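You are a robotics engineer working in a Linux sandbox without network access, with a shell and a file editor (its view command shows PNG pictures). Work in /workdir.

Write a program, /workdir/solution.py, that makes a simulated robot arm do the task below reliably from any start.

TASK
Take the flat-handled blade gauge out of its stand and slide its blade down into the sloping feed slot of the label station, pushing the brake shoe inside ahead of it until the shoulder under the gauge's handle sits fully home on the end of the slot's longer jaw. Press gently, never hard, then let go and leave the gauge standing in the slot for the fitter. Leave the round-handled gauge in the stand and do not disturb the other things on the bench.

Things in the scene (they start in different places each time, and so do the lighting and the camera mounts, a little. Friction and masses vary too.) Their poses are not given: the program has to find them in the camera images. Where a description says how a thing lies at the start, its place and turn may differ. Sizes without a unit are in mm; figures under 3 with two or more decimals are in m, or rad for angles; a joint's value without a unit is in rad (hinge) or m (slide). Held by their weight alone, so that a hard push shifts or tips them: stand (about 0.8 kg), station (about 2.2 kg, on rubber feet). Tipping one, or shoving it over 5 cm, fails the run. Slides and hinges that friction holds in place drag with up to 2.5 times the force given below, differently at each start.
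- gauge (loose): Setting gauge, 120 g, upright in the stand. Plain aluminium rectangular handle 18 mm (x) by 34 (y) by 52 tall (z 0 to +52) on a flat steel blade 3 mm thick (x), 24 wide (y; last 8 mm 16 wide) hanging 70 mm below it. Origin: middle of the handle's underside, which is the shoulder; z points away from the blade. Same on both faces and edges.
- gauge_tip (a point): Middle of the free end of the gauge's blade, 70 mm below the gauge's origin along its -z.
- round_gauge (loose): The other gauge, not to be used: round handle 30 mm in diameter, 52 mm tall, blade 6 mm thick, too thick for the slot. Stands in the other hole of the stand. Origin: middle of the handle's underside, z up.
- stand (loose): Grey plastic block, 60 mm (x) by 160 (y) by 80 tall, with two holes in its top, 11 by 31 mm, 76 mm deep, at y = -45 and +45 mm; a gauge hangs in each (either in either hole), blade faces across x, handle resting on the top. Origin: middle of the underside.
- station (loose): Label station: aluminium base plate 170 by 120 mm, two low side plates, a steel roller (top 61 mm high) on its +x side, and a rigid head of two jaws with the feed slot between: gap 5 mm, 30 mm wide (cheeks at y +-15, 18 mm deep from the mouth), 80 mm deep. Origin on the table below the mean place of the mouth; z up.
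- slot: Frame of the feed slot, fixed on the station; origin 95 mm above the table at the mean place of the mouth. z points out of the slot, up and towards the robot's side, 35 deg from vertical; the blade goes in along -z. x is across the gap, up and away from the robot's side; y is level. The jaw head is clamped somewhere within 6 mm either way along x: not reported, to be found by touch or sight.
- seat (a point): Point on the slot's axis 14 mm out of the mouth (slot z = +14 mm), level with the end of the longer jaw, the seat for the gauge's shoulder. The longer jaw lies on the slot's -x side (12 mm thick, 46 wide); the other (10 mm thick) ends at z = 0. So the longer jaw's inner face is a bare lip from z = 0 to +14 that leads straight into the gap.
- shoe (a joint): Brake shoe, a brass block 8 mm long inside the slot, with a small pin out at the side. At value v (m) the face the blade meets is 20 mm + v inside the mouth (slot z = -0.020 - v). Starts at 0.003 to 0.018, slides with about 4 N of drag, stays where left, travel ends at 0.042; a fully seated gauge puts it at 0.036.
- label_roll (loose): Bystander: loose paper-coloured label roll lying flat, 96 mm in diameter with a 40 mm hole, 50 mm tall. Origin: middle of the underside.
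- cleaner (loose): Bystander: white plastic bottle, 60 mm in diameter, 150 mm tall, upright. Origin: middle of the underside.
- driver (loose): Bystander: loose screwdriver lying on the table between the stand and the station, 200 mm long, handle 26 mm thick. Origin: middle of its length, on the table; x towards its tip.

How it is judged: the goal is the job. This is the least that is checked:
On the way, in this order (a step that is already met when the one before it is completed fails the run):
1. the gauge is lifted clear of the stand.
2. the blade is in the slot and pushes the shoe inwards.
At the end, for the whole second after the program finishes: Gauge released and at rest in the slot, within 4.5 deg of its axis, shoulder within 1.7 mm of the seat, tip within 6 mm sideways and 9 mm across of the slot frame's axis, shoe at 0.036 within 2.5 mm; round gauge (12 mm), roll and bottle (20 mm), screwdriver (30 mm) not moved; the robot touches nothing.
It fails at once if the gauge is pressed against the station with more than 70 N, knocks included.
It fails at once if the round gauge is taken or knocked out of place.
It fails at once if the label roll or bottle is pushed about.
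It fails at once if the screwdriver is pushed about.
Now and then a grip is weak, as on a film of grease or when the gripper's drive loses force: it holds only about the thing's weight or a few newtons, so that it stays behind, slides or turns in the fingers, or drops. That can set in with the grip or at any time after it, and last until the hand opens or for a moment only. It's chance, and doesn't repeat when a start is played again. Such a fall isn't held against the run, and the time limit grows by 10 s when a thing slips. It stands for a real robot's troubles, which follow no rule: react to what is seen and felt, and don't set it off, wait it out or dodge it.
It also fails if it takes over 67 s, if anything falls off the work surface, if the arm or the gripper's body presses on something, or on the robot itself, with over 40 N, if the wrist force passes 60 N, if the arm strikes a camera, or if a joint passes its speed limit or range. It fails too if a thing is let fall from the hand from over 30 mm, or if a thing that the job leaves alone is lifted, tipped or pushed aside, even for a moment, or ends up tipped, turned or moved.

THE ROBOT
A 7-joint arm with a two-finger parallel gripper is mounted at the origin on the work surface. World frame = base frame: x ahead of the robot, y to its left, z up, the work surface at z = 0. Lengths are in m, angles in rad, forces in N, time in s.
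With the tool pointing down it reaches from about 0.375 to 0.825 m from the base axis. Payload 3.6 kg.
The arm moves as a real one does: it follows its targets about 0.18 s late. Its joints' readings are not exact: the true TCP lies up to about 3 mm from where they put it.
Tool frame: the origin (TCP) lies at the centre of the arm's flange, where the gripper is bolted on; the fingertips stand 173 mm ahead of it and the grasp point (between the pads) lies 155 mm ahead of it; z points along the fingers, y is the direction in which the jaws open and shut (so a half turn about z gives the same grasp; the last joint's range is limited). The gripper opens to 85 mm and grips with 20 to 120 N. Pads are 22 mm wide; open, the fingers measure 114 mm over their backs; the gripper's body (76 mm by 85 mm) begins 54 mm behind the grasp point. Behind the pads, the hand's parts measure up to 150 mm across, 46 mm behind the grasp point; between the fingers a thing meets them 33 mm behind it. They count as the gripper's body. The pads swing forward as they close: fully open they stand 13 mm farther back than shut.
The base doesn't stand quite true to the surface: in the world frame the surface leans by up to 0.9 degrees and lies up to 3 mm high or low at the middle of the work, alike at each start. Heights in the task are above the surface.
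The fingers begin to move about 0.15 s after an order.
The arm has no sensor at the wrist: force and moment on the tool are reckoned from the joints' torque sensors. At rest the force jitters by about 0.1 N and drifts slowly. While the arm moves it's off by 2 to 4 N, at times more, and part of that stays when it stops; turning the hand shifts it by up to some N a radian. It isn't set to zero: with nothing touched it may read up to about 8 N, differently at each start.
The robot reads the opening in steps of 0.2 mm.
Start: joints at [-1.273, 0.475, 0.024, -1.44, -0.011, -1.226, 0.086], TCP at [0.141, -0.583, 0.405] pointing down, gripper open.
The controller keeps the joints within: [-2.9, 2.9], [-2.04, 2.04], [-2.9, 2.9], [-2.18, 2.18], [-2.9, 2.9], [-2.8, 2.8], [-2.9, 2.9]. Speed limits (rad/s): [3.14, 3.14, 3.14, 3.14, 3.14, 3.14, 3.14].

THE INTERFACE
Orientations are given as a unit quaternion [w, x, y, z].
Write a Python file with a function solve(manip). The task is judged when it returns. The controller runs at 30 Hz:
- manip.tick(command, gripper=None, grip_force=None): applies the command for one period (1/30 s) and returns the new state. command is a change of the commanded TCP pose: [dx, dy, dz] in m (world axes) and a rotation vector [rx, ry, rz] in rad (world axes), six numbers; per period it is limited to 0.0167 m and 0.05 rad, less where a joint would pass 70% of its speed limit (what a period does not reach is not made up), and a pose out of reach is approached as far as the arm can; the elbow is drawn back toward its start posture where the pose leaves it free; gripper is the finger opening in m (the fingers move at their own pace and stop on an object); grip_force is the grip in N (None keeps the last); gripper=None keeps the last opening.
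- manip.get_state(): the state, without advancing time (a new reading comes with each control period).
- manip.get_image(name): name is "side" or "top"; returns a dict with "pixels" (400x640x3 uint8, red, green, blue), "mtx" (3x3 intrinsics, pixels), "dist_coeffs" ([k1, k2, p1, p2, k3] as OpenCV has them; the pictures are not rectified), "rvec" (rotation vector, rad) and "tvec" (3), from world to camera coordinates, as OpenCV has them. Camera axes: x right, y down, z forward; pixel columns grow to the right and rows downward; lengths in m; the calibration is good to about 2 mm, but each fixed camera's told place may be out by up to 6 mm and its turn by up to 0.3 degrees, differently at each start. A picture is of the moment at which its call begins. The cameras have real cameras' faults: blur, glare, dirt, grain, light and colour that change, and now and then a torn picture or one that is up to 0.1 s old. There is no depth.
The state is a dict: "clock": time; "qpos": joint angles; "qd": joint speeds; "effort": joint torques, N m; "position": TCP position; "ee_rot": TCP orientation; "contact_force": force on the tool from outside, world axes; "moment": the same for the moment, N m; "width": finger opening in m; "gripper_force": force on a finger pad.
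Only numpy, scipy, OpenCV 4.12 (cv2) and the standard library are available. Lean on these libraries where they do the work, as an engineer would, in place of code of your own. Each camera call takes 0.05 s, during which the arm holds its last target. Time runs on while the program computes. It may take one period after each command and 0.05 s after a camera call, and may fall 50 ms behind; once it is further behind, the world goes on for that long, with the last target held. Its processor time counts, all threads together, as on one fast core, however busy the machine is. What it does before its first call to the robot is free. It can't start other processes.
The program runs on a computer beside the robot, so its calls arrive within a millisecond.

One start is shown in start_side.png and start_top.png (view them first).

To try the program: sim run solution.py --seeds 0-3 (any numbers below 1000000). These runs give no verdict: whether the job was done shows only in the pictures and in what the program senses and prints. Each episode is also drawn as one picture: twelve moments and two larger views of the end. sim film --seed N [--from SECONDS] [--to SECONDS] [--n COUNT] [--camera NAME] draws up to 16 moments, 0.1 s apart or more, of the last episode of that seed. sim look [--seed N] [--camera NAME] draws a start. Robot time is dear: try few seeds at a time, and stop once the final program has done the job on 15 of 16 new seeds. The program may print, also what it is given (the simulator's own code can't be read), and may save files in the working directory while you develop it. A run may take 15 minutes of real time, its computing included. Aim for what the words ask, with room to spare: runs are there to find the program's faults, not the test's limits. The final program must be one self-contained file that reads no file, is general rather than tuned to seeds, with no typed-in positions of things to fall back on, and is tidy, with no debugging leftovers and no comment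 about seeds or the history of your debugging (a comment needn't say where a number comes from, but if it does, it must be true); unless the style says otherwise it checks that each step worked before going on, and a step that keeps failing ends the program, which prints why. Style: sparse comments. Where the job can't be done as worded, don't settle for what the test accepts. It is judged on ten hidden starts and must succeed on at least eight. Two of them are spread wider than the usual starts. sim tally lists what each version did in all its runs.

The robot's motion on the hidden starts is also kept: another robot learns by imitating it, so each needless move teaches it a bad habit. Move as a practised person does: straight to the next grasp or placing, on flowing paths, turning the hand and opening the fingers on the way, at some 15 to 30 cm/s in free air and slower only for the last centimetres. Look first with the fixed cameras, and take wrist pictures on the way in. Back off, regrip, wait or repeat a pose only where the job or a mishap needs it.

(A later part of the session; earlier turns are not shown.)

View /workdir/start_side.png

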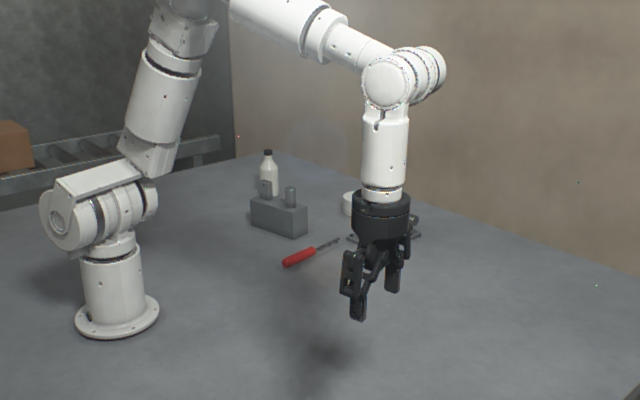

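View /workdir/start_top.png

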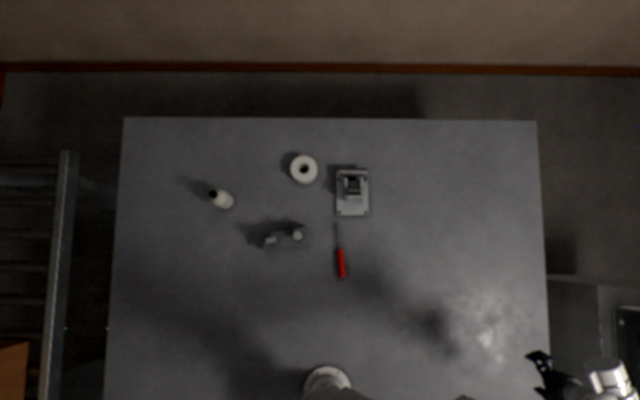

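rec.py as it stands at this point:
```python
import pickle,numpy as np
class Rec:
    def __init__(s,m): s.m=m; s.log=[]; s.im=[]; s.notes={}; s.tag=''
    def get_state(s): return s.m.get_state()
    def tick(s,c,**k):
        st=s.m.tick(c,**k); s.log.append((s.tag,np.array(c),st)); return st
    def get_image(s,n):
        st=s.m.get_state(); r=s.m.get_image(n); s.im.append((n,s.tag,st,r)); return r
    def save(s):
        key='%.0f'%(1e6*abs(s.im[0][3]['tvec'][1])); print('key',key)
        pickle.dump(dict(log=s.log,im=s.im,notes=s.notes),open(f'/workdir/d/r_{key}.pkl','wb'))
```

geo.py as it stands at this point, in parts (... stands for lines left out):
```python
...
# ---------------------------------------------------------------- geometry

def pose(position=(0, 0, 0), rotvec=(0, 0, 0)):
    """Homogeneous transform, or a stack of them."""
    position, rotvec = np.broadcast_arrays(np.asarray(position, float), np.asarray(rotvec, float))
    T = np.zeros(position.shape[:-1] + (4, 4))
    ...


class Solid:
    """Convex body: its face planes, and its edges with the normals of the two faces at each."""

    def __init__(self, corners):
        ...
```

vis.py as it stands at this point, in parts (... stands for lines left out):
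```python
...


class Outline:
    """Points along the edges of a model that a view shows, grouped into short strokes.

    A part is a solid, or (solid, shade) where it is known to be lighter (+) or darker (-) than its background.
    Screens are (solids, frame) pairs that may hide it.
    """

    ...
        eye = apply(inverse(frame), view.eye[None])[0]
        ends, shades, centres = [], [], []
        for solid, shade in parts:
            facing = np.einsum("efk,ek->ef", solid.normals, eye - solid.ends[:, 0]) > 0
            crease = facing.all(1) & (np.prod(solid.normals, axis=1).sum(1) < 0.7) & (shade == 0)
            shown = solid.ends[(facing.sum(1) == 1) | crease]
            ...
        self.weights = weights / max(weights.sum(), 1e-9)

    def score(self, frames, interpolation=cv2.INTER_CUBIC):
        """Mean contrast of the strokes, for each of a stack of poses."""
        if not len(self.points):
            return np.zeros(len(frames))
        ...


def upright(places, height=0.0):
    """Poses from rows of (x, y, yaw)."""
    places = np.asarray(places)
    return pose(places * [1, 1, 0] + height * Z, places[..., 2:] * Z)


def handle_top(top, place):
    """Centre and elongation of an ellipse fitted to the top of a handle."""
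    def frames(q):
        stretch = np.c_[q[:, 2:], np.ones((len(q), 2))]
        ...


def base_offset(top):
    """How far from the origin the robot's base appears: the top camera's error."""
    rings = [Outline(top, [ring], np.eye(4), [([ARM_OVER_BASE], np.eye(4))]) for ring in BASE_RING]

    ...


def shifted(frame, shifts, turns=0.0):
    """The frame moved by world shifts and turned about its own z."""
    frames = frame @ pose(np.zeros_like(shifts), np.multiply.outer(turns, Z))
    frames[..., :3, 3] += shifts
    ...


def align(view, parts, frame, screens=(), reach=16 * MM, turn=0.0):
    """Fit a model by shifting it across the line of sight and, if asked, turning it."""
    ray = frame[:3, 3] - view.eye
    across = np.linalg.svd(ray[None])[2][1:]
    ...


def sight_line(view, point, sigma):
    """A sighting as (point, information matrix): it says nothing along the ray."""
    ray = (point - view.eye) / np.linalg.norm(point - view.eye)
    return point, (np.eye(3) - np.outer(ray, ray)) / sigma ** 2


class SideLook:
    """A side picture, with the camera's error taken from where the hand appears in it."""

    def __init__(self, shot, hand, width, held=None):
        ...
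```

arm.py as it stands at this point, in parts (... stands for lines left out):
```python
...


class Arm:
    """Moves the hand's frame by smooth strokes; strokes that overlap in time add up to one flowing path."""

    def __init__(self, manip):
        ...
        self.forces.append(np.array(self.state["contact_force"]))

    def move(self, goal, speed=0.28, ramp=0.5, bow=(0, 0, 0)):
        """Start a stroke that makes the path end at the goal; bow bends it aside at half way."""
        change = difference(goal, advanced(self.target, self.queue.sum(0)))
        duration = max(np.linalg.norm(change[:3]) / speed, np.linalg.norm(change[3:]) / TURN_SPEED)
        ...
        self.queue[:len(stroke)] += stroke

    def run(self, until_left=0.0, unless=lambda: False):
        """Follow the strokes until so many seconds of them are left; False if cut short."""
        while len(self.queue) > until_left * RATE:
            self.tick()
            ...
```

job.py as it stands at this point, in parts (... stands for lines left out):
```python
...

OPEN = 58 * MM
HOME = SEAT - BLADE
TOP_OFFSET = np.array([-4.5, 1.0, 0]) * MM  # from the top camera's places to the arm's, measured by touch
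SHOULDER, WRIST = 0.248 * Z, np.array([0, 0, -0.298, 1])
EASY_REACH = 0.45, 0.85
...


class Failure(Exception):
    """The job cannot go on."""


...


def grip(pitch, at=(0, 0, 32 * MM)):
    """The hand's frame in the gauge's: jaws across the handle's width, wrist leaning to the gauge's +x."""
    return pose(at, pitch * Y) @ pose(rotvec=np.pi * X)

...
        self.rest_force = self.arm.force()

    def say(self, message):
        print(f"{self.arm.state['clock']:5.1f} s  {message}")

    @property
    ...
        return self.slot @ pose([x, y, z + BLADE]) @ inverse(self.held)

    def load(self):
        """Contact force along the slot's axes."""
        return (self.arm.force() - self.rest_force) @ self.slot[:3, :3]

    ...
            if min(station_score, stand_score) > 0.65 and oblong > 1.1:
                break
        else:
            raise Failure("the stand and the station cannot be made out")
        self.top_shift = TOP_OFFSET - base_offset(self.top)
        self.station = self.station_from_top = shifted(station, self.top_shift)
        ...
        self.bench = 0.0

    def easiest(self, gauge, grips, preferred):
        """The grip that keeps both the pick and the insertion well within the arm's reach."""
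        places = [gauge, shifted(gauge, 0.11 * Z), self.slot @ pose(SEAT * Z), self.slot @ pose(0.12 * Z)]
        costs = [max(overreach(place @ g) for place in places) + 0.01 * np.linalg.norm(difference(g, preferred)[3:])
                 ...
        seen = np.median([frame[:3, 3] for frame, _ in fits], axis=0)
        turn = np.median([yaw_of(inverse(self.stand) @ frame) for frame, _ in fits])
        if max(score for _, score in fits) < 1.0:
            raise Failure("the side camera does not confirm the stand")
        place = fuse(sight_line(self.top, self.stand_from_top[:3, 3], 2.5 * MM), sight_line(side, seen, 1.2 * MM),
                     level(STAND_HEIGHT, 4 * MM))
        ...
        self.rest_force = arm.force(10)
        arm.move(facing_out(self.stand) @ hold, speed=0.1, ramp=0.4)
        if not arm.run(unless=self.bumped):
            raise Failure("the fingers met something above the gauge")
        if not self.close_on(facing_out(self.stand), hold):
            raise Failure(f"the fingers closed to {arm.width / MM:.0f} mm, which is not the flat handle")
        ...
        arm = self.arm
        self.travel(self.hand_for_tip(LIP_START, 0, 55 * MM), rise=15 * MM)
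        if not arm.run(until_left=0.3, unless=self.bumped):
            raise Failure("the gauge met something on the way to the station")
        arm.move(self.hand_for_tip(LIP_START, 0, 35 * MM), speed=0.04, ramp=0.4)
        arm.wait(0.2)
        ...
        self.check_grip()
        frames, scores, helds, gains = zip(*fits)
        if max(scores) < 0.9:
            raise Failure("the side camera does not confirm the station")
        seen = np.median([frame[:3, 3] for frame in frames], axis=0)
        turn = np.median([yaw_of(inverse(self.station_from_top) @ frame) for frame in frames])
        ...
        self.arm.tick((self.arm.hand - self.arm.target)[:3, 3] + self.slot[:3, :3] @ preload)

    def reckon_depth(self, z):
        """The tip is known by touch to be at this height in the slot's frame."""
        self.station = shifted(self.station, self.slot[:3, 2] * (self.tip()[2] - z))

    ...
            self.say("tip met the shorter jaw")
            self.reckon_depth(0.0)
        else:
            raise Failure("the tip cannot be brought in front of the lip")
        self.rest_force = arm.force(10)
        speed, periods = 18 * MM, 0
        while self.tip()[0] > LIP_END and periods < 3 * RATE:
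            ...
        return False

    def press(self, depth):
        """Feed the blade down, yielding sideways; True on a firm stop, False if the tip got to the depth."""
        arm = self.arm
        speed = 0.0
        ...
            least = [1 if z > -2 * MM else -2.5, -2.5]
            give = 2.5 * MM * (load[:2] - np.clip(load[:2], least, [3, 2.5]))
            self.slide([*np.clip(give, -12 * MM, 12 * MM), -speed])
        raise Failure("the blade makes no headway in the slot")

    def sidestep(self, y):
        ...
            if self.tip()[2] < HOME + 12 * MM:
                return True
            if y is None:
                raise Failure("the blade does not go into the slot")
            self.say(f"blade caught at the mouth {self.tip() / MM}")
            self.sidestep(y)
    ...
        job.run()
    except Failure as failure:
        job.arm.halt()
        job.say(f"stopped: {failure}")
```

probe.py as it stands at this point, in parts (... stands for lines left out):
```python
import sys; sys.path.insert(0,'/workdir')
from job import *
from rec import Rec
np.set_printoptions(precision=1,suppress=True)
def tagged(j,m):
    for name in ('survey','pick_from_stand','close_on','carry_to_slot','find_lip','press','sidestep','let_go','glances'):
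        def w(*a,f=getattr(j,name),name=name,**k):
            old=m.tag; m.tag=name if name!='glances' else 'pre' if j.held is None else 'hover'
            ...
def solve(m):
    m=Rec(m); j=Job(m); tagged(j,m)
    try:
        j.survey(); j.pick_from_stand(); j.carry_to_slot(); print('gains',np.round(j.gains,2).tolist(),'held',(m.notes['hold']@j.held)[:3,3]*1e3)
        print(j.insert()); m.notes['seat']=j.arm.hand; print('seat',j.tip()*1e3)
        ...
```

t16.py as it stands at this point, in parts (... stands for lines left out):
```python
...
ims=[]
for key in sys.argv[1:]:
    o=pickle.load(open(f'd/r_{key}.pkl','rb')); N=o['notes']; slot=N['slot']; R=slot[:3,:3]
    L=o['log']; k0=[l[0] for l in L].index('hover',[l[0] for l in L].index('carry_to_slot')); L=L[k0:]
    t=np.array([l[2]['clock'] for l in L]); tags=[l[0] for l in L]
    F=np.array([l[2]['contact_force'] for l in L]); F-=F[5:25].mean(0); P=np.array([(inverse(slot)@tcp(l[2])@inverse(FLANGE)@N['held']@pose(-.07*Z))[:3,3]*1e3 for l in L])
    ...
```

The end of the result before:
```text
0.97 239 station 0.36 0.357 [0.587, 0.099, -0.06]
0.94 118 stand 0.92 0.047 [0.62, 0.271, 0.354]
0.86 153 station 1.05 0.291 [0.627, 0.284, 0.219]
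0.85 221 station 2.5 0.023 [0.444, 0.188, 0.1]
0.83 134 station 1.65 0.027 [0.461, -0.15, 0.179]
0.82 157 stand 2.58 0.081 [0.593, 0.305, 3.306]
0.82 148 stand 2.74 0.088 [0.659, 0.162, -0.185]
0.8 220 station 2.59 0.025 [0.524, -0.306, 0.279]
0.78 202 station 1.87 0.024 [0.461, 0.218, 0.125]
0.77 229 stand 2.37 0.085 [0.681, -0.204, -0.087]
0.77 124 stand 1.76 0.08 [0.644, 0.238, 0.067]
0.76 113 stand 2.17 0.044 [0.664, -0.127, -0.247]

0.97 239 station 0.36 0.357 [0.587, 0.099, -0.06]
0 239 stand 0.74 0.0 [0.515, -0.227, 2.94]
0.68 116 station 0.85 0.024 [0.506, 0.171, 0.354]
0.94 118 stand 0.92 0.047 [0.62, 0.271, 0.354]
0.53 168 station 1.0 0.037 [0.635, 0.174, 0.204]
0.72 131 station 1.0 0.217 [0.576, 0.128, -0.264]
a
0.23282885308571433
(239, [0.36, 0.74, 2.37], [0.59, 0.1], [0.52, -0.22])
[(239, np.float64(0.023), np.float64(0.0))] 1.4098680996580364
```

```bash
cd /workdir; cat > solution.py <<'E'
"""Move the flat gauge from its stand into the feed slot of the label station.

The top camera finds the things, the side camera refines them against the hand, and the slot's lip and seat
are found by touch. The gauge is held across its width with the hand pitched, since a hand in line with the
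slot would be too close to the robot's base.
"""
import itertools

import cv2
import numpy as np
from scipy.spatial import ConvexHull
from scipy.spatial.transform import Rotation

cv2.setNumThreads(1)

MM = 1e-3
X, Y, Z = np.eye(3)
IDENTITY = np.eye(4)
inverse = np.linalg.inv


# ---------------------------------------------------------------- geometry

def pose(position=(0, 0, 0), rotvec=(0, 0, 0)):
    """Homogeneous transform, or a stack of them."""
    position, rotvec = np.broadcast_arrays(np.asarray(position, float), np.asarray(rotvec, float))
    frame = np.zeros(position.shape[:-1] + (4, 4))
    frame[..., :3, :3] = Rotation.from_rotvec(rotvec.copy()).as_matrix()
    frame[..., :3, 3] = position
    frame[..., 3, 3] = 1
    return frame


def upright(places, height=0.0):
    """Poses from rows of (x, y, yaw)."""
    places = np.asarray(places)
    return pose(places * [1, 1, 0] + height * Z, places[..., 2:] * Z)


def shifted(frame, shifts, turns=0.0):
    """The frame moved by world shifts and turned about its own z."""
    frames = frame @ pose(np.zeros_like(shifts), np.multiply.outer(turns, Z))
    frames[..., :3, 3] += shifts
    return frames


def apply(frame, points):
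    return points @ np.swapaxes(frame[..., :3, :3], -1, -2) + frame[..., None, :3, 3]


def difference(goal, start):
    return np.r_[goal[:3, 3] - start[:3, 3], Rotation.from_matrix(goal[:3, :3] @ start[:3, :3].T).as_rotvec()]


def advanced(frame, change):
    moved = pose(rotvec=change[3:]) @ frame
    moved[:3, 3] = frame[:3, 3] + change[:3]
    return moved


def grid(*axes):
    return np.array(list(itertools.product(*axes)), float)


class Solid:
    """Convex body: its face planes, and its edges with the normals of the two faces at each."""

    def __init__(self, corners):
        hull = ConvexHull(corners)
        self.planes = np.unique(hull.equations.round(7), axis=0)
        ends, normals = [], []
        for i, neighbours in enumerate(hull.neighbors):
            for k, j in enumerate(neighbours):
                pair = hull.equations[[i, j], :3]
                if i < j and pair[0] @ pair[1] < 0.999:
                    ends.append(corners[np.delete(hull.simplices[i], k)])
                    normals.append(pair)
        self.ends, self.normals = np.array(ends), np.array(normals)

    def hides(self, points, eye):
        depth = points @ self.planes[:, :3].T + self.planes[:, 3] + 0.3 * MM
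        rate = (eye - points) @ self.planes[:, :3].T
        rate[np.abs(rate) < 1e-9] = 1e-9
        t = -depth / rate
        return np.where(rate < 0, t, 0).max(1).clip(0) < np.where(rate > 0, t, 1).min(1)


def box(x, y, z, frame=IDENTITY):
    return Solid(apply(frame, grid(x, y, z) * MM))


def cylinder(radius, z, frame=IDENTITY, sides=16):
    angles = np.arange(sides) * 2 * np.pi / sides
    corners = [(radius * np.cos(a), radius * np.sin(a), h) for a in angles for h in z]
    return Solid(apply(frame, np.array(corners) * MM))


# ---------------------------------------------------------------- models (solids in mm)
# A part of a model is a solid, or (solid, shade) if it is lighter (+) or darker (-) than its background;
# the size of the shade weights it. Sizes that the task does not give were measured in the pictures.

SLOT = pose([0, 0, 95 * MM], np.radians([0, -35, 0]))
SEAT, BLADE, HANDLE = 14 * MM, 70 * MM, 52 * MM
STAND_HEIGHT, HOLE_PITCH = 80 * MM, 90 * MM

JAWS = [box((-14.5, -2.5), (-23, 23), (-80, 14), SLOT), box((2.5, 12.5), (-21, 21), (-80, 0), SLOT)]
STATION_BODY = [box((-69, 101), (-60, 60), (3, 10.5)),
                box((-12.5, 62.5), (24, 30), (10.5, 70.5)), box((-12.5, 62.5), (-30, -24), (10.5, 70.5)),
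                cylinder(15, (-52.5, 52.5), pose([82 * MM, 0, 46 * MM], np.pi / 2 * X))]
SCREWS = [cylinder(4.5, (11, 14), pose([x * MM, y * MM, 0]), 6) for x in (-55, 69.5) for y in (-49.5, 49.5)]
CLAMP_HOLES = [cylinder(4, (0, 2), pose([x * MM, -30 * MM, z * MM], np.pi / 2 * X), 6)
               for x, z in ((24, 47), (37.5, 57))]
STATION = STATION_BODY + [(screw, -4) for screw in SCREWS] + [(hole, -3) for hole in CLAMP_HOLES]
STATION_FROM_ABOVE = [(box((-66.5, 98.5), (-57.5, 57.5), (10.5, 11)), 1),
                      (box((12, 12.5), (-21, 21), (-60, 0), SLOT), -1),
                      (box((76, 90), (-50, 50), (60, 60.5)), 1),
                      (SCREWS[0], -1), (SCREWS[1], -1)]

FLAT_HANDLE = box((-9, 9), (-17, 17), (0, 52))
LYING = pose(9 * MM * Z, -np.pi / 2 * Y)
LYING_GAUGE = [box((8.5, 9), (-17, 17), (0, 52), LYING), box((1, 1.5), (-12, 12), (-68, 0), LYING)]

# The stand's frame is that of the flat gauge in it, with the round gauge on its +y side.
BLOCK = box((-30, 30), (-35, 125), (-80, 0))
ROUND_HANDLE = cylinder(15, (0, 52), pose(HOLE_PITCH * Y))
STAND = [BLOCK, FLAT_HANDLE, ROUND_HANDLE]
DISC = cylinder(15, (51.5, 52), sides=12)
HANDLE_TOPS = [(box((-9, 9), (-17, 17), (51.5, 52)), 3), (cylinder(15, (51.5, 52), pose(HOLE_PITCH * Y), 12), 3)]
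STAND_FROM_ABOVE = HANDLE_TOPS + [(box((-30, 30), (-35, 125), (-0.5, 0)), -0.5)]

# The hand's frame is the tool frame moved to the grasp point.
FLANGE = pose(-155 * MM * Z)
HAND_BODY = cylinder(37.5, (0, 45), FLANGE)
HAND_BULK = [cylinder(42, (-180, 2), FLANGE, 8), box((-30, 30), (-32, 32), (42, 80), FLANGE),
             box((-19, 19), (-68, 68), (62, 105), FLANGE), box((-14, 14), (-50, 50), (105, 134), FLANGE)]
BASE_RING = [(cylinder(81, (5, 5.5), sides=32), -1), (cylinder(67, (5, 5.5), sides=32), 1)]
ARM_OVER_BASE = box((-200, 22), (-200, 200), (20, 21))


def fingers(width):
    half = width / 2 / MM
    tip = 18 - 13 * (half / 42.5) ** 2.5
    return [box((-11, 11), (side * half, side * (half + 8)), (tip - 45, tip)) for side in (1, -1)]


# ---------------------------------------------------------------- vision

WORK_X, WORK_Y = (0.33, 0.85), (-0.55, 0.55)


class View:
    """The median of some pictures from one camera, with its calibration and brightness gradient."""

    def __init__(self, shots, blur=0.7, background=None):
        shot = shots[-1]
        self.world = pose(np.ravel(shot["tvec"]), np.ravel(shot["rvec"]))
        self.eye = inverse(self.world)[:3, 3]
        self.mtx, self.dist = np.asarray(shot["mtx"]), np.asarray(shot["dist_coeffs"])
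        greys = [cv2.cvtColor(s["pixels"], cv2.COLOR_RGB2GRAY).astype(np.float32) for s in shots]
        grey = greys[0] if len(greys) == 1 else np.median(greys, axis=0)
        self.grey = cv2.GaussianBlur(grey * (128 / grey[::4, ::4].mean()), (0, 0), blur)
        if background:
            self.grey = 128 * (self.grey + 15) / (background.grey + 15)
        self.gradient = cv2.merge([cv2.Scharr(self.grey, -1, *d, scale=1 / 32) for d in ((1, 0), (0, 1))])

    def project(self, points, frame=IDENTITY):
        """Pixel columns and rows; unlike cv2.projectPoints it takes a stack of frames at once."""
        p = apply((self.world @ frame).astype(np.float32), np.asarray(points, np.float32))
        u, v = p[..., 0] / p[..., 2], p[..., 1] / p[..., 2]
        r2 = u * u + v * v
        stretch = 1 + r2 * (float(self.dist[0]) + r2 * float(self.dist[1]))
        (fx, _, cx), (_, fy, cy) = self.mtx[:2].tolist()
        return fx * stretch * u + cx, fy * stretch * v + cy

    def on_level(self, pixels, height):
        rays = cv2.undistortPoints(np.asarray(pixels, float).reshape(-1, 1, 2), self.mtx, self.dist)[:, 0]
        rays = np.c_[rays, np.ones(len(rays))] @ self.world[:3, :3]
        return self.eye + rays * (height - self.eye[2]) / rays[:, 2:]


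class Outline:
    """Points along the edges of a model that a view shows, grouped into short strokes.

    Screens are (solids, frame) pairs that may hide it.
    """

    def __init__(self, view, parts, frame, screens=(), spacing=3 * MM, stroke=8):
        self.view = view
        parts = [part if isinstance(part, tuple) else (part, 0) for part in parts]
        eye = apply(inverse(frame), view.eye[None])[0]
        ends, shades, centres = [], [], []
        for solid, shade in parts:
            facing = np.einsum("efk,ek->ef", solid.normals, eye - solid.ends[:, 0]) > 0
            crease = facing.all(1) & (np.prod(solid.normals, axis=1).sum(1) < 0.7) & (shade == 0)
            shown = solid.ends[(facing.sum(1) == 1) | crease]
            ends.extend(shown)
            shades += [shade] * len(shown)
            centres += [solid.ends.mean((0, 1))] * len(shown)
        ends = np.array(ends)
        pixels = np.stack(view.project(ends, frame), -1)
        along = pixels[:, 1] - pixels[:, 0]
        length = np.linalg.norm(along, axis=1) + 1e-6
        normals = along[:, ::-1] * [1, -1] / length[:, None]
        inward = np.stack(view.project(centres, frame), -1) - pixels[:, 0]
        normals[(normals * inward).sum(1) < 0] *= -1

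        counts = np.ceil(length * np.linalg.norm(eye) / view.mtx[0, 0] / spacing).astype(int)
        edge = np.repeat(np.arange(len(ends)), counts)
        share = (np.arange(len(edge)) - (np.cumsum(counts) - counts)[edge] + 0.5) / counts[edge]
        points = ends[edge, 0] + share[:, None] * (ends[edge, 1] - ends[edge, 0])
        strokes = edge * 100 + (share * np.ceil(counts / stroke)[edge]).astype(int)
        seen = length[edge] > 0.5
        for solids, other in [([solid for solid, _ in parts], frame), *screens]:
            back = inverse(other)
            local, other_eye = apply(back @ frame, points), apply(back, view.eye[None])[0]
            for solid in solids:
                seen &= ~solid.hides(local, other_eye)

        edge, self.points = edge[seen], points[seen]
        self.normals = normals[edge].astype(np.float32)
        _, self.starts, self.sizes = np.unique(strokes[seen], return_index=True, return_counts=True)
        self.shades = np.array(shades)[edge[self.starts]]
        weights = (length / counts)[edge[self.starts]] * self.sizes * np.where(self.shades, np.abs(self.shades), 1)
        self.weights = weights / max(weights.sum(), 1e-9)

    def score(self, frames, interpolation=cv2.INTER_CUBIC):
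        """Mean contrast of the strokes, for each of a stack of poses."""
        if not len(self.points):
            return np.zeros(len(frames))
        u, v = self.view.project(self.points, frames)
        nu, nv = self.normals.T

        def contrast(offset):
            g = cv2.remap(self.view.gradient, u + offset * nu, v + offset * nv, interpolation)
            return np.add.reduceat(g[..., 0] * nu + g[..., 1] * nv, self.starts, axis=1) / self.sizes

        centre = contrast(0)
        values = centre * np.sign(self.shades)
        if not self.shades.all():
            # An edge may show as a step or as a line of highlight, so look to both sides of it.
            either = np.sqrt((contrast(-0.9) ** 2 + centre ** 2 + contrast(0.9) ** 2) / 3)
            values = np.where(self.shades, values, either)
        return (np.where(values < 0, -0.5, 1) * np.log1p(np.abs(values) / 3)) @ self.weights


def climb(score, start, steps, rounds):
    """Pattern search with shrinking steps, scoring all neighbours at once; the best parameters and their score."""
    best, steps = np.array(start, float), np.array(steps, float)
    pattern = grid(*[(0, -1, 1)] * len(best))
    for _ in range(4 * rounds):
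        trials = best + pattern * steps
        values = score(trials)
        k = values.argmax()
        best = trials[k]
        if k == 0:
            steps /= 2
            rounds -= 1
            if not rounds:
                break
    return best, values[k]


def search(view, parts, spots, offsets, yaws, height, proofs=(), allowed=None):
    """The best (x, y, yaw) of a thing whose origin lies at one of the offsets from one of the spots, and its score.

    The leading candidates are refined and also judged by the weakest of the proofs, which are further models.
    """
    found = []
    for yaw in yaws:
        turned = offsets @ pose(rotvec=yaw * Z)[:2, :2].T
        places = np.c_[(spots[:, None] + turned).reshape(-1, 2), np.full(len(spots) * len(offsets), yaw)]
        outline = Outline(view, parts, upright([*view.eye[:2], yaw], height), spacing=12 * MM, stroke=3)
        values = outline.score(upright(places, height), cv2.INTER_LINEAR)
        if allowed:
            values[~allowed(places)] = -1
        found += [(values[k], places[k]) for k in np.argsort(-values)[:6]]
    starts, refined = [], []
    for _, start in sorted(found, key=lambda f: -f[0]):
        if len(starts) < 5 and all((np.abs(start - other) > [12 * MM, 12 * MM, 0.2]).any() for other in starts):
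            starts.append(start)
            outline = Outline(view, parts, upright(start, height), spacing=5 * MM, stroke=5)
            place, score = climb(lambda q: outline.score(upright(q, height)), start, [3 * MM, 3 * MM, 0.04], 4)
            frame = upright(place, height)
            proof = min((Outline(view, model, frame).score(frame[None])[0] for model in proofs), default=score)
            refined.append((place, (score + proof) / 2))
    return max(refined, key=lambda f: f[1])


def busy_spots(view, x_range, y_range, height, share):
    """The given share of the places in a region that have the most detail around them."""
    places = grid(np.arange(*x_range, 7 * MM), np.arange(*y_range, 7 * MM), [height])
    detail = cv2.GaussianBlur(np.abs(cv2.Laplacian(cv2.GaussianBlur(view.grey, (0, 0), 1.2), -1)) ** 0.5, (0, 0), 8)
    busy = cv2.remap(detail, *view.project(places[None]), cv2.INTER_LINEAR)[0]
    return places[busy >= np.quantile(busy, 1 - share), :2]


def light_spots(view, height, count):
    log = np.log(view.grey + 15)
    response = cv2.GaussianBlur(log, (0, 0), 2.5) - cv2.GaussianBlur(log, (0, 0), 4)
    rows, columns = np.nonzero((response == cv2.dilate(response, np.ones((7, 7)))) & (response > 0.002))
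    spots = view.on_level(np.c_[columns, rows][np.argsort(-response[rows, columns])], height)[:, :2]
    low, high = np.transpose([WORK_X, WORK_Y])
    return spots[((spots > low) & (spots < high)).all(1)][:count]


def find_station(top):
    spots = busy_spots(top, WORK_X, WORK_Y, 30 * MM, 0.25)
    yaws = np.radians(np.arange(-42, 43, 6))
    place, score = search(top, STATION_FROM_ABOVE, spots, np.array([[-25 * MM, 0]]), yaws, 0.0, [STATION + JAWS])
    return upright(place), score


def handle_top(top, place):
    """Centre and elongation of an ellipse fitted to the top of a handle."""
    def frames(q):
        stretch = np.c_[q[:, 2:], np.ones((len(q), 2))]
        return upright(np.c_[q[:, :2], np.full(len(q), place[2])], STAND_HEIGHT) * stretch[:, None]

    outline = Outline(top, [(DISC, 1)], upright(place, STAND_HEIGHT))
    q, _ = climb(lambda q: outline.score(frames(q)), [*place[:2], 0.9, 1.1], [2 * MM, 2 * MM, 0.1, 0.1], 4)
    return q[:2], q[3] / q[2]


def find_stand(top, station):
    """The stand's frame, its score, and how much more oblong the flat handle looks than the other."""
    def off_station(places):
        handles = apply(inverse(station) @ upright(places), np.outer([0, HOLE_PITCH], Y))
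        return (np.abs(handles[..., :2] - [16 * MM, 0]) > [0.105, 0.08]).any(-1).all(-1)

    spots = light_spots(top, STAND_HEIGHT + HANDLE, 40)
    yaws = np.radians(np.arange(-50, 51, 5))
    place, score = search(top, STAND_FROM_ABOVE, spots, grid([-3, 0, 3], [-3, 0, 3]) * MM, np.r_[yaws, yaws + np.pi],
                          STAND_HEIGHT, [[part] for part in HANDLE_TOPS], off_station)
    other = np.r_[apply(upright(place), HOLE_PITCH * Y[None])[0, :2], place[2]]
    (disc, least), (flat, most) = sorted((handle_top(top, p) for p in (place, other)), key=lambda f: f[1])
    yaw = np.arctan2(*(disc - flat)[::-1]) - np.pi / 2
    return upright([*flat, yaw], STAND_HEIGHT), score, most / least


def find_fallen(change, near, bench):
    """The frame of the gauge lying on the bench, in a view of what has changed there, and its score."""
    spots = busy_spots(change, near[0] + np.array([-0.22, 0.22]), near[1] + np.array([-0.22, 0.22]), bench, 0.2)
    place, score = search(change, LYING_GAUGE, spots, np.zeros((1, 2)), np.radians(np.arange(0, 360, 10)), bench,
                          [[part] for part in LYING_GAUGE])
    return upright(place, bench) @ LYING, score


def base_offset(top):
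    """How far from the origin the robot's base appears: the top camera's error."""
    rings = [Outline(top, [ring], IDENTITY, [([ARM_OVER_BASE], IDENTITY)]) for ring in BASE_RING]

    def score(q):
        return sum(ring.score(pose(np.c_[q, np.zeros(len(q))])) for ring in rings)

    trials = grid(*[np.arange(-16, 17, 2) * MM] * 2)
    return np.r_[climb(score, trials[score(trials).argmax()], [MM, MM], 3)[0], 0]


def align(view, parts, frame, screens, turn=0.0):
    """Fit a model by shifting it across the line of sight and, if asked, turning it."""
    across = np.linalg.svd((frame[:3, 3] - view.eye)[None])[2][1:]

    def frames(q):
        return shifted(frame, q[..., :2] @ across, q[..., 2] if turn else 0.0)

    span = np.arange(-16, 17, 2) * MM
    trials = grid(span, span, (-turn, 0, turn)) if turn else grid(span, span)
    coarse = Outline(view, parts, frame, screens, spacing=7 * MM, stroke=4)
    start = trials[coarse.score(frames(trials), cv2.INTER_LINEAR).argmax()]
    outline = Outline(view, parts, frames(start), screens)
    best, score = climb(lambda q: outline.score(frames(q)), start, [MM, MM, 0.012][:len(start)], 3)
    return frames(best), score


def sight_line(view, point, sigma):
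    """A sighting as (point, information matrix): it says nothing along the ray."""
    ray = (point - view.eye) / np.linalg.norm(point - view.eye)
    return point, (np.eye(3) - np.outer(ray, ray)) / sigma ** 2


def level(height, sigma):
    return height * Z, np.outer(Z, Z) / sigma ** 2


def fuse(*sightings):
    return np.linalg.solve(sum(w for _, w in sightings), sum(w @ p for p, w in sightings))


class SideLook:
    """A side picture, with the camera's error taken from where the hand appears in it."""

    def __init__(self, shot, hand, width, held):
        self.view = View([shot])
        shape = [*fingers(width), HAND_BODY]
        screens = [(HAND_BULK, hand)] + ([] if held is None else [([FLAT_HANDLE], hand @ held)])
        self.hand, _ = align(self.view, [(solid, -1) for solid in shape], hand, screens)
        self.error = self.hand[:3, 3] - hand[:3, 3]
        self.screens = [(shape + HAND_BULK, self.hand)]

    def locate(self, parts, frame, screens):
        """The shift and turn that take the frame to where the model is seen, and the score, in one row."""
        screens = self.screens + [(solids, shifted(other, self.error)) for solids, other in screens]
        expected = shifted(frame, self.error)
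        found, score = align(self.view, parts, expected, screens, turn=0.03)
        return np.r_[difference(found, expected)[[0, 1, 2, 5]], score]

    def slip(self, held):
        """How far the gauge has slid out of and swung down in the fingers: zeros unless plainly so."""
        eye = apply(inverse(self.hand @ held), self.view.eye[None])[0]
        aside = np.cross(eye, Z) / np.linalg.norm(eye[:2])
        aside *= np.abs(aside) @ [1.5 * MM, 12 * MM, 0] + 6 * MM
        axis = np.outer(np.arange(-68, -20, 6) * MM, Z)
        beyond = np.outer([-75 * MM, -80 * MM, -85 * MM], Z)
        pivot = pose(inverse(held)[:3, 3])
        log = np.log(self.view.grey + 15)

        def darkness(trials):
            frames = self.hand @ held @ pivot @ pose(-trials[:, :1] * Z, trials[:, 1:] * Y) @ inverse(pivot)
            blade, left, right, past = (cv2.remap(log, *self.view.project(points, frames), cv2.INTER_LINEAR)
                                        for points in (axis, axis + aside, axis - aside, beyond))
            flanks = np.tanh(5 * (np.minimum(left, right) - blade)).mean(1)
            return flanks + 0.5 * np.tanh(5 * (past.mean(1) - blade[:, :3].mean(1)))

        unmoved = darkness(grid(np.arange(-6, 7, 2) * MM, np.arange(-0.06, 0.07, 0.02))).max()
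        trials = grid(np.arange(0, 37, 2) * MM, np.arange(-0.06, 0.65, 0.02))
        values = darkness(trials)
        return trials[values.argmax()] if values.max() > max(unmoved + 0.35, 0.8) else np.zeros(2)


# ---------------------------------------------------------------- motion

RATE = 30
LAG = 0.18
TURN_SPEED = 0.9
FIRM_GRIP, LIGHT_GRIP = 110, 20


class Arm:
    """Moves the hand's frame by smooth strokes; strokes that overlap in time add up to one flowing path."""

    def __init__(self, manip):
        self.manip = manip
        self.opening, self.grip_force = None, FIRM_GRIP
        self.queue = np.zeros((0, 6))
        self.hands, self.forces = [], []
        self.read(manip.get_state())
        self.targets = [self.hand] * RATE

    def read(self, state):
        self.state, self.width = state, state["width"]
        turn = Rotation.from_quat(state["ee_rot"], scalar_first=True)
        self.hands.append(pose(state["position"], turn.as_rotvec()) @ inverse(FLANGE))
        self.forces.append(np.array(state["contact_force"]))

    @property
    def hand(self):
        return self.hands[-1]

    @property
    def target(self):
        return self.targets[-1]

    @property
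    def lead(self):
        return (self.target - self.hand)[:3, 3]

    def force(self, periods=2):
        return np.mean(self.forces[-periods:], axis=0)

    def velocity(self):
        return (self.hand - self.hands[-4])[:3, 3] * RATE / 3

    def tick(self, shift=(0, 0, 0)):
        change = np.r_[shift, 0, 0, 0] + self.queue[:1].sum(0)
        self.queue = self.queue[1:]
        self.targets.append(advanced(self.target, change))
        command = difference(self.target @ FLANGE, self.targets[-2] @ FLANGE)
        self.read(self.manip.tick(command, gripper=self.opening, grip_force=self.grip_force))

    def move(self, goal, speed=0.28, ramp=0.5, bow=(0, 0, 0)):
        """Start a stroke that makes the path end at the goal; bow bends it aside at half way."""
        change = difference(goal, advanced(self.target, self.queue.sum(0)))
        duration = max(np.linalg.norm(change[:3]) / speed, np.linalg.norm(change[3:]) / TURN_SPEED)
        pace = np.convolve(np.ones(int(duration * RATE) + 1), np.hanning(int(ramp * RATE) + 2)[1:-1])
        share = np.r_[0, np.cumsum(pace)] / pace.sum()
        stroke = np.diff(np.outer(share, change) + np.outer(4 * share * (1 - share), np.r_[bow, 0, 0, 0]), axis=0)
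        self.queue = np.pad(self.queue, ((0, max(len(stroke) - len(self.queue), 0)), (0, 0)))
        self.queue[:len(stroke)] += stroke

    def travel(self, goal, rise):
        """Start a long stroke, on an arc that keeps away from the robot's base."""
        start, end = self.target[:2, 3], goal[:2, 3]
        middle = (start + end) / 2
        radius = (np.linalg.norm(start) + np.linalg.norm(end)) / 2
        self.move(goal, ramp=0.7, bow=[*0.5 * middle * (radius / np.linalg.norm(middle) - 1), rise])

    def run(self, until_left=0.0, unless=lambda: False):
        """Follow the strokes until so many seconds of them are left; False if cut short."""
        while len(self.queue) > until_left * RATE:
            self.tick()
            if unless():
                self.halt()
                return False
        return True

    def wait(self, duration, until=lambda: False):
        for _ in range(round(duration * RATE)):
            if until():
                break
            self.tick()

    def halt(self):
        """Drop the strokes and take back what the lagging arm has yet to carry out."""
        self.queue = self.queue[:0]
        self.move(self.targets[-round(LAG * RATE)], speed=0.4, ramp=1 / RATE)
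        self.run()


# ---------------------------------------------------------------- the job

OPEN = 58 * MM
TOP_OFFSET = np.array([-4.5, 1.0, 0]) * MM  # from the top camera's places to the arm's, measured by touch
SHOULDER, WRIST = 0.248 * Z, np.array([0, 0, -0.298, 1])
EASY_REACH = 0.45, 0.85
# Places of the blade's tip in the slot's frame.
LIP_START, LIP_MEAN, LIP_END, LIP_HEIGHT = 9 * MM, -2 * MM, -13 * MM, 7 * MM
HOME = SEAT - BLADE


class Failure(Exception):
    """The job cannot go on."""


class Dropped(Exception):
    """The gauge is not in the fingers."""


def grip(pitch, at=(0, 0, 32 * MM)):
    """The hand's frame in the gauge's: jaws across the handle's width, wrist leaning to the gauge's +x."""
    return pose(at, pitch * Y) @ pose(rotvec=np.pi * X)


def bench_grip(pitch):
    """A grip on the lying gauge with the fingertips just clear of the bench."""
    return grip(pitch, np.array([17 * np.sin(pitch) + 11 * np.cos(pitch) - 7, 0, 35]) * MM)


def overreach(hand):
    distance = np.linalg.norm((hand @ WRIST)[:3] - SHOULDER)
    return max(EASY_REACH[0] - distance, distance - EASY_REACH[1], 0)


def facing_out(frame):
    return frame if frame[0, 0] > 0 else frame @ pose(rotvec=np.pi * Z)


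class Job:
    def __init__(self, manip):
        self.manip = manip
        self.arm = Arm(manip)
        self.held = None  # the gauge's frame in the hand's
        self.rest_force = self.arm.force()

    def say(self, message):
        print(f"{self.arm.state['clock']:5.1f} s  {message}")

    @property
    def slot(self):
        return self.station @ SLOT

    def tip(self):
        return (inverse(self.slot) @ self.arm.hand @ self.held @ pose(-BLADE * Z))[:3, 3]

    def hand_for_tip(self, x, z):
        return self.slot @ pose([x, 0, z + BLADE]) @ inverse(self.held)

    def load(self, periods=2):
        """Contact force along the slot's axes."""
        return (self.arm.force(periods) - self.rest_force) @ self.slot[:3, :3]

    def check_grip(self):
        if self.held is not None and self.arm.width < 24 * MM:
            self.arm.halt()
            raise Dropped

    def bumped(self, limit=15):
        self.check_grip()
        return np.linalg.norm(self.arm.force(3) - self.rest_force) > limit

    # -- looking

    def top_view(self, background=None):
        return View([self.manip.get_image("top") for _ in range(3)], 0.5, background)

    def glances(self, measure):
        """The median of a measurement in three side pictures, so that a torn or stale one is outvoted."""
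        results = []
        for _ in range(3):
            look = SideLook(self.manip.get_image("side"), self.arm.hand, self.arm.width, self.held)
            self.arm.tick()
            results.append(measure(look))
            self.arm.tick()
        return np.median(results, axis=0), look.view

    def survey(self):
        for _ in range(3):
            self.top = self.top_view()
            station, self.station_score = find_station(self.top)
            stand, self.stand_score, oblong = find_stand(self.top, station)
            if self.station_score > 0.3 and self.stand_score > 0.6 and oblong > 1.15:
                break
        else:
            raise Failure("the stand and the station cannot be made out")
        self.top_shift = TOP_OFFSET - base_offset(self.top)
        self.station = self.station_from_top = shifted(station, self.top_shift)
        self.stand = self.stand_from_top = shifted(stand, self.top_shift)

    def refine_stand(self):
        rough = self.stand_from_top
        fit, side = self.glances(lambda look: look.locate(STAND, rough, [(STATION_BODY, self.station)]))
        self.side_shift, turn, score = fit[:3], fit[3], fit[4]
        if score + self.stand_score < 1.9:
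            raise Failure("the side camera does not confirm the stand")
        place = fuse(sight_line(self.top, rough[:3, 3], 2.5 * MM),
                     sight_line(side, rough[:3, 3] + self.side_shift, 1.2 * MM), level(STAND_HEIGHT, 4 * MM))
        self.stand = shifted(rough, place - rough[:3, 3], turn)
        self.bench = place[2] - STAND_HEIGHT

    def refine_station(self):
        """Returns how far the gauge has slid and swung in the fingers."""
        rough = self.station_from_top
        screens = [(JAWS, rough), ([BLOCK, ROUND_HANDLE], self.stand)]
        fit, side = self.glances(lambda look: np.r_[look.locate(STATION, rough, screens), look.slip(self.held)])
        turn, score, slide, swing = fit[3:]
        if score + self.station_score < 1.6:
            raise Failure("the side camera does not confirm the station")
        shift = np.clip(fit[:3], self.side_shift - 7 * MM, self.side_shift + 7 * MM)
        place = fuse(sight_line(self.top, rough[:3, 3], 2.5 * MM), sight_line(side, rough[:3, 3] + shift, 1.5 * MM),
                     level(self.bench, 2.5 * MM))
        self.station = shifted(rough, place - rough[:3, 3], turn / 2)
        return slide, swing

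    # -- picking

    def easiest(self, gauge, make_grip, pitches, preferred):
        """The grip that keeps both the pick and the insertion well within the arm's reach."""
        places = [gauge, shifted(gauge, 0.11 * Z), self.slot @ pose(SEAT * Z), self.slot @ pose(0.12 * Z)]
        strain, pitch = min((max(overreach(place @ make_grip(p)) for place in places) + 0.01 * abs(p - preferred), p)
                            for p in np.radians(pitches))
        if strain > 0.05:
            raise Failure("no grip on the gauge reaches both it and the slot")
        return make_grip(pitch)

    def open_fingers(self, opening=OPEN):
        self.arm.opening = opening
        self.arm.wait(1.0, until=lambda: self.arm.width > 41 * MM)

    def close_fingers(self):
        """Grip the flat handle firmly; returns the hand's frame as the pads met it."""
        arm = self.arm
        for _ in range(3):
            arm.opening, arm.grip_force = 0.0, FIRM_GRIP
            arm.wait(1.0, until=lambda: arm.state["gripper_force"] > 5 or arm.width < 24 * MM)
            hand = arm.hand
            arm.wait(0.3, until=lambda: arm.state["gripper_force"] > 60)
            if arm.width < 24 * MM:
                raise Dropped
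            if arm.width < 31 * MM:
                self.open_fingers()
                raise Failure("what the fingers met is not the flat handle")
            if arm.state["gripper_force"] > 60:
                return hand
            self.say("the grip is weak: gripping again")
            self.open_fingers(44 * MM)
        raise Failure("the gripper does not build up force")

    def grasp_and_lift(self, gauge, hold, height):
        arm = self.arm
        arm.wait(0.6, until=lambda: np.linalg.norm(arm.lead[:2]) < 2 * MM)
        offset = (hold @ inverse(self.close_fingers()) @ gauge)[:3, 3]
        self.held = inverse(hold) @ pose(offset * [1, 0, 1])
        arm.move(shifted(arm.target, height * Z), speed=0.22, ramp=0.4)
        if not arm.run(until_left=0.4, unless=lambda: self.bumped(30)):
            raise Failure("the gauge cannot be lifted")

    def pick_from_stand(self):
        arm = self.arm
        hold = self.easiest(facing_out(self.stand), grip, range(43), 0.35)
        arm.opening = OPEN
        arm.travel(shifted(facing_out(self.stand) @ hold, 75 * MM * Z), rise=10 * MM)
        arm.run(until_left=0.3)
        arm.move(shifted(facing_out(self.stand) @ hold, 50 * MM * Z), speed=0.05, ramp=0.4)
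        arm.wait(0.2)
        self.refine_stand()
        self.rest_force = arm.force(10)
        arm.move(facing_out(self.stand) @ hold, speed=0.1, ramp=0.4)
        if not arm.run(unless=self.bumped):
            raise Failure("the fingers met something above the gauge")
        self.grasp_and_lift(facing_out(self.stand), hold, 0.165)

    def pick_from_bench(self):
        arm = self.arm
        lost_at = arm.hand[:3, 3]
        arm.opening = OPEN
        arm.move(shifted(arm.target, max(0.24 - lost_at[2], 0) * Z))
        arm.run(until_left=0.3)
        bearing = np.arctan2(lost_at[1], lost_at[0])
        bearing -= np.copysign(0.85, bearing + 0.15)
        arm.travel(pose(rotvec=bearing * Z) @ pose([0.46, 0, 0.24], np.pi * X), rise=0)
        arm.run()
        gauge, score = find_fallen(self.top_view(background=self.top), lost_at, self.bench)
        if score < 0.8:
            raise Failure("the fallen gauge is not seen lying flat on the bench")
        gauge = shifted(gauge, self.top_shift)
        if -gauge[:2, 2] @ gauge[:2, 3] < np.cos(2.6) * np.linalg.norm(gauge[:2, 3]):
            raise Failure("the fallen gauge points at the robot, beyond the last joint's range")
        hold = self.easiest(gauge, bench_grip, range(45, 86), 1.1)

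        # Turn outward first, so that the shortest turn to the grip stays within the last joint's range.
        hand = gauge @ hold
        outward = pose(hand[:3, 3]) @ pose(rotvec=np.arctan2(hand[1, 3], hand[0, 3]) * Z) @ pose(rotvec=np.pi * X)
        arm.travel(shifted(outward, 0.22 * Z), rise=0)
        arm.run()
        arm.move(shifted(hand, 0.19 * Z))
        arm.run(until_left=0.2)
        self.rest_force = arm.force(10)
        arm.move(shifted(hand, 20 * MM * Z), speed=0.2)
        clear = arm.run(unless=self.bumped)
        self.rest_force = arm.force(6)
        arm.move(shifted(hand, -14 * MM * Z), speed=0.025, ramp=0.3)
        if not clear or arm.run(unless=lambda: self.bumped(7)) or arm.hand[2, 3] > hand[2, 3] + 4 * MM:
            raise Failure("the fingers cannot get down beside the fallen gauge")
        touched = arm.hand[2, 3]
        gauge = shifted(gauge, (touched + 5 * MM - hand[2, 3]) * Z)
        arm.move(gauge @ hold, speed=0.03, ramp=0.2)
        arm.run()
        arm.wait(0.5, until=lambda: arm.hand[2, 3] > touched + 3.5 * MM)
        self.grasp_and_lift(gauge, hold, 0.22)
        arm.run()
        arm.move(pose(arm.target[:3, 3] - hand[:3, 3]) @ outward)
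        arm.run(unless=self.check_grip)

    # -- inserting

    def carry_to_slot(self):
        arm = self.arm
        arm.travel(self.hand_for_tip(LIP_START, 60 * MM), rise=15 * MM)
        if not arm.run(until_left=0.3, unless=self.bumped):
            raise Failure("the gauge met something on the way to the station")
        arm.move(self.hand_for_tip(LIP_START, 40 * MM), speed=0.04, ramp=0.4)
        arm.wait(0.2)

    def slide(self, velocity):
        self.arm.tick(self.slot[:3, :3] @ velocity / RATE)
        self.check_grip()

    def relax(self, preload=(0, 0, 0)):
        """Put the target where the hand really is, or a little off that along the slot's axes."""
        self.arm.tick(self.slot[:3, :3] @ preload - self.arm.lead)

    def reckon_depth(self, z):
        """The tip is known by touch to be at this height in the slot's frame."""
        self.held = self.held @ pose((z - self.tip()[2]) * Z)

    def find_lip(self, swing):
        """Lower the tip in front of the longer jaw and bring it across; True if it is felt to touch.

        A gauge that has swung down is held lightly, and the lip turns it straight again.
        """
        arm = self.arm
        radius = inverse(self.held)[2, 3] + BLADE
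        behind, above = radius * np.sin(swing), radius * (1 - np.cos(swing))
        self.rest_force = arm.force(10)
        arm.move(self.hand_for_tip(LIP_START + behind, 40 * MM if swing else LIP_HEIGHT), speed=0.07, ramp=0.4)
        for _ in range(3):
            arm.run(until_left=0.1 if swing else np.inf)
            arm.move(self.hand_for_tip(LIP_START + behind, LIP_HEIGHT - above), speed=0.07, ramp=0.4)
            if arm.run(until_left=0.15, unless=lambda: self.load()[2] > 8):
                break
            self.say("the tip met the shorter jaw")
            self.reckon_depth(-above)
            arm.move(self.hand_for_tip(LIP_START + behind, LIP_HEIGHT - above), speed=0.05, ramp=0.2)
            arm.run()
        else:
            raise Failure("the tip cannot be brought in front of the lip")

        arm.grip_force = LIGHT_GRIP if swing else FIRM_GRIP
        self.rest_force = arm.force(10)
        speed = 18 * MM
        for period in range(6 * RATE):
            out = self.tip()[0] - LIP_MEAN
            if out < LIP_END - LIP_MEAN:
                return False
            push, _, up = self.load()
            stalled = period > 14 and -arm.velocity() @ self.slot[:3, 0] < 0.3 * speed
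            if push - 0.6 * max(up, 0) > (9 if swing else 2.2 if stalled else 5):
                across = self.slot[:3, 0]
                arm.tick(-across * (arm.lead @ across + 1.5 * MM))
                return True
            rise = speed * out / radius if 0 < out < behind else 0
            self.slide([-speed * min((period + 1) / 5, 1), 0, rise + 4 * MM * max(up - 3.5, 0)])
        raise Failure("the tip makes no headway towards the lip")

    def press(self, depth):
        """Feed the blade down, yielding sideways; True on a firm stop, False if the tip got to the depth."""
        arm = self.arm
        speed = 0.0
        for _ in range(12 * RATE):
            z, load = self.tip()[2], self.load()
            limit = 10 if z > -14 * MM else 17 if z > HOME + 12 * MM else np.clip(self.load(12)[2] + 5, 13, 17)
            if self.load(1)[2] > limit:
                arm.halt()
                arm.wait(0.1)
                if self.load()[2] > limit - 2:
                    return True
                speed = 0.0
            if z < depth:
                return False
            wanted = 22 * MM if z > -10 * MM else 35 * MM if z > HOME + 14 * MM else 9 * MM
            speed += np.clip(wanted - speed, -5 * MM, 5 * MM)
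            least = [1 if z > -2 * MM else -2.5, -2.5]
            give = 2.5 * MM * (load[:2] - np.clip(load[:2], least, [3, 2.5]))
            self.slide([*np.clip(give, -12 * MM, 12 * MM), -speed])
        raise Failure("the blade makes no headway in the slot")

    def edge_along(self, y):
        """Move the tip along the slot's width; False if a cheek stops it."""
        side, resting = np.sign(y - self.tip()[1]), self.load(4)[1]
        for _ in range(3 * RATE):
            if side * (y - self.tip()[1]) < 2 * MM:
                return True
            if side * (resting - self.load()[1]) > 6 + max(side * resting, 0):
                return False
            self.slide([0, side * 14 * MM, 0])
        return False

    def sidestep(self, y):
        """Ease off and try another place along the slot's width, or its middle once a cheek is felt."""
        self.relax([-1 * MM, 0, 2.5 * MM])
        self.arm.wait(0.25)
        if not self.edge_along(y):
            cheek = self.tip()[1]
            self.relax([-1 * MM, 0, 0])
            self.edge_along(cheek - np.copysign(7 * MM, y - cheek))
        self.relax([-1 * MM, 0, 0])

    def enter_slot(self, swing):
        arm = self.arm
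        for _ in range(2):
            if self.find_lip(swing):
                return
            self.say("no lip felt: the gauge yields in the fingers or passed above it")
            if not self.press(-4 * MM) or self.tip()[2] < 1 * MM:
                arm.move(shifted(arm.target, self.slot[:3, 0] * (LIP_MEAN - self.tip()[0])), speed=0.04, ramp=0.2)
                return
            self.reckon_depth(SEAT)
            for x in (self.tip()[0], LIP_START):
                arm.move(self.hand_for_tip(x, SEAT + 8 * MM), speed=0.06, ramp=0.3)
                arm.run()
        raise Failure("the slot's lip cannot be found")

    def push_home(self):
        """Push until the shoulder is felt to land where the seat is expected."""
        arm = self.arm
        sidesteps, regrips = [5 * MM, -5 * MM, 10 * MM, -10 * MM], 3
        while True:
            stopped = arm.grip_force == LIGHT_GRIP and self.press(-20 * MM)
            if not stopped:
                arm.grip_force = FIRM_GRIP
                stopped = self.press(HOME - 7 * MM)
            short = self.tip()[2] - HOME
            if stopped and short > 12 * MM:
                if not sidesteps:
                    raise Failure("the blade does not go into the slot")
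                self.say(f"the blade is caught {short / MM:.0f} mm short of home")
                self.sidestep(sidesteps.pop(0))
            elif stopped and short > -6 * MM:
                self.say(f"seated with {self.load()[2]:.0f} N, {short / MM:+.1f} mm from the expected depth")
                return
            elif regrips:
                regrips -= 1
                self.say("the handle slid in the fingers: gripping again")
                self.relax()
                self.open_fingers(48 * MM)
                arm.move(shifted(arm.target, self.slot[:3, 2] * (6 * MM - short)), speed=0.04, ramp=0.3)
                arm.run()
                arm.wait(0.3)
                self.close_fingers()
            else:
                raise Failure("the gauge keeps sliding in the fingers")

    def insert(self):
        slide, swing = self.refine_station()
        self.check_grip()
        if slide or swing:
            self.say(f"the gauge has slid {slide / MM:.0f} mm and swung {np.degrees(swing):.0f} deg in the fingers")
            self.held = self.held @ pose(-slide * Z)
        self.enter_slot(swing if swing > 0.07 else 0.0)
        self.push_home()

    def let_go(self):
        arm = self.arm
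        arm.opening, self.held = OPEN, None
        self.relax()
        self.open_fingers()
        if arm.width < 41 * MM:
            raise Failure("the fingers do not open")
        arm.move(arm.target @ pose(-0.08 * Z), speed=0.18)
        arm.run()
        arm.wait(LAG)

    def run(self):
        self.survey()
        pick = self.pick_from_stand
        for _ in range(4):
            try:
                pick()
                self.carry_to_slot()
                self.insert()
                break
            except Dropped:
                self.say("the gauge is not in the fingers")
                over_hole = np.linalg.norm((self.arm.hand - self.stand)[:2, 3]) < 15 * MM
                pick = self.pick_from_stand if over_hole and self.held is not None else self.pick_from_bench
                self.held = None
        else:
            raise Failure("the gauge was lost again and again")
        self.let_go()
        self.say("done: the gauge stands in the slot")


def solve(manip):
    job = Job(manip)
    try:
        job.run()
    except Failure as failure:
        job.arm.halt()
        job.say(f"stopped: {failure}")
E
python - <<'E'
s=open('/workdir/solution.py').read()
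old=s[s.index("        arm.move(self.hand_for_tip(LIP_START + behind, 40 * MM if swing"):s.index('''        else:
            raise Failure("the tip cannot be brought''')]
s=s.replace(old,'''        if swing:
            arm.move(self.hand_for_tip(LIP_START + behind, 40 * MM), speed=0.1, ramp=0.4)
            arm.run(until_left=0.1)
        for _ in range(3):
            arm.move(self.hand_for_tip(LIP_START + behind, LIP_HEIGHT - above), speed=0.06, ramp=0.4)
            if arm.run(until_left=0.15, unless=lambda: self.load()[2] > 8):
                break
            self.say("the tip met the shorter jaw")
            self.reckon_depth(-above)
            self.relax([0, 0, 3 * MM])
            arm.wait(0.4, until=lambda: self.load()[2] < 4)
''')
open('/workdir/solution.py','w').write(s)
E
cat > fault.py <<'E'
import sys; sys.path.insert(0,'/workdir')
import solution as S, numpy as np
from rec import Rec
np.set_printoptions(precision=1,suppress=True)
class Faulty(Rec):
    """Emulates a weak grip by holding the fingers at the opening that gives a small pad force."""
    def __init__(s,m,when,delay,force,length): super().__init__(m); s.p=when,delay,force,length; s.t0=None; s.w=None; s.over=False
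    def tick(s,c,gripper=None,grip_force=None):
        when,delay,force,length=s.p; st=s.m.get_state()
        if s.t0 is None and s.tag==when: s.t0=st['clock']+delay
        if s.t0 is not None and not s.over and st['clock']>=s.t0:
            if gripper>.03 or st['clock']>s.t0+length: s.over=True; print('fault over',round(st['clock'],1))
            elif force==0: gripper=.045
            else:
                f=st['gripper_force']
                if s.w is None: s.w=.03385; s.k=0; print('fault on',round(st['clock'],1))
                s.k+=1
                if s.k>7: s.w+=np.clip((f-force)*1.2e-6,-4e-6,2e-5)
                gripper=s.w
                if s.k>20 and f==0 and st['width']>.03: s.z=getattr(s,'z',0)+1
                if getattr(s,'z',0)>4: gripper=0
        return super().tick(c,gripper=gripper,grip_force=grip_force)
def run(m,*p,dy=0,dz=0):
    m=Faulty(m,*p); j=S.Job(m)
    for name in ('survey','pick_from_stand','pick_from_bench','grasp_and_lift','carry_to_slot','refine_stand','refine_station','find_lip','press','sidestep','let_go'):
        def w(*a,f=getattr(j,name),name=name,**k):
            old=m.tag; m.tag={'refine_stand':'pre','refine_station':'hover'}.get(name,name)
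            try: return f(*a,**k)
            finally:
                m.tag=old
                if name=='refine_station':
                    m.notes.update(slot=j.slot,held=j.held,G=S.inverse(j.held)); j.station=S.shifted(j.station,j.slot[:3,:3]@[0,dy,dz])
                if name in('find_lip','press'): print('   ',name,j.tip()*1e3,j.load(),round(j.arm.state['gripper_force'],1))
        setattr(j,name,w)
    try: j.run()
    except S.Failure as f: j.arm.halt(); j.say(f'stopped: {f}')
    finally: m.save()
E
mk(){ printf "import sys; sys.path.insert(0,'/workdir')\nimport fault\ndef solve(m): fault.run(m,$2)\n" > $1; }; mk f0.py "None,0,0,0"; sim run f0.py --seeds 14-17 --film
```

```text
seed 14: ran (16.96 s, 0.24 s of it while the program computed)
  peaks (forces smoothed over 0.04 s; joint_speed as a share of its limit): {'wrist_N': 23.71, 'joint_speed': 0.25}
  printed:
        find_lip [-5.7  0.1  6.2] [ 3.4 -1.1 -1.1] 109.0
        press [ -5.4  -3.6 -54.5] [ 1.7  7.2 22.5] 111.7
     14.3 s  seated with 22 N, +1.5 mm from the expected depth
     15.7 s  done: the gauge stands in the slot
    key 578358
seed 15: ran (14.82 s, 0.24 s of it while the program computed)
  peaks (forces smoothed over 0.04 s; joint_speed as a share of its limit): {'wrist_N': 15.93, 'joint_speed': 0.32}
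  printed:
        find_lip [8.3 0.7 9.2] [ 5.4 -1.1 -0.3] 111.8
        press [  8.9  -1.2 -56.2] [-2.3 -1.3 14.6] 113.0
     12.2 s  seated with 15 N, -0.2 mm from the expected depth
     13.5 s  done: the gauge stands in the slot
    key 589208
seed 16: ran (18.53 s, 0.25 s of it while the program computed)
  peaks (forces smoothed over 0.04 s; joint_speed as a share of its limit): {'wrist_N': 15.08, 'joint_speed': 0.18}
  printed:
        find_lip [ 2.9 -0.7  4.9] [ 4.4 -0.  -1.8] 108.9
        press [  2.5  -1.  -11.9] [ 5.9  1.5 12.7] 110.4
     12.5 s  the blade is caught 44 mm short of home
        press [  4.2   3.7 -58.5] [-0.6  3.1 16.9] 110.6
     15.9 s  seated with 17 N, -2.5 mm from the expected depth
     17.2 s  done: the gauge stands in the slot
    key 609811
seed 17: ran (15.01 s, 0.23 s of it while the program computed)
  peaks (forces smoothed over 0.04 s; joint_speed as a share of its limit): {'wrist_N': 17.41, 'joint_speed': 0.29}
  printed:
        find_lip [4.8 0.6 6.9] [ 4.7  2.  -0.1] 109.0
        press [  6.9  -0.8 -58.5] [-0.9  0.8 19.6] 110.8
     12.4 s  seated with 20 N, -2.5 mm from the expected depth
     13.7 s  done: the gauge stands in the slot
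    key 586519
seed 14 drawn, picture: /workdir/pics/film_30_14.png
seed 15 drawn, picture: /workdir/pics/film_30_15.png
seed 16 drawn, picture: /workdir/pics/film_30_16.png
seed 17 drawn, picture: /workdir/pics/film_30_17.png
4 run
```

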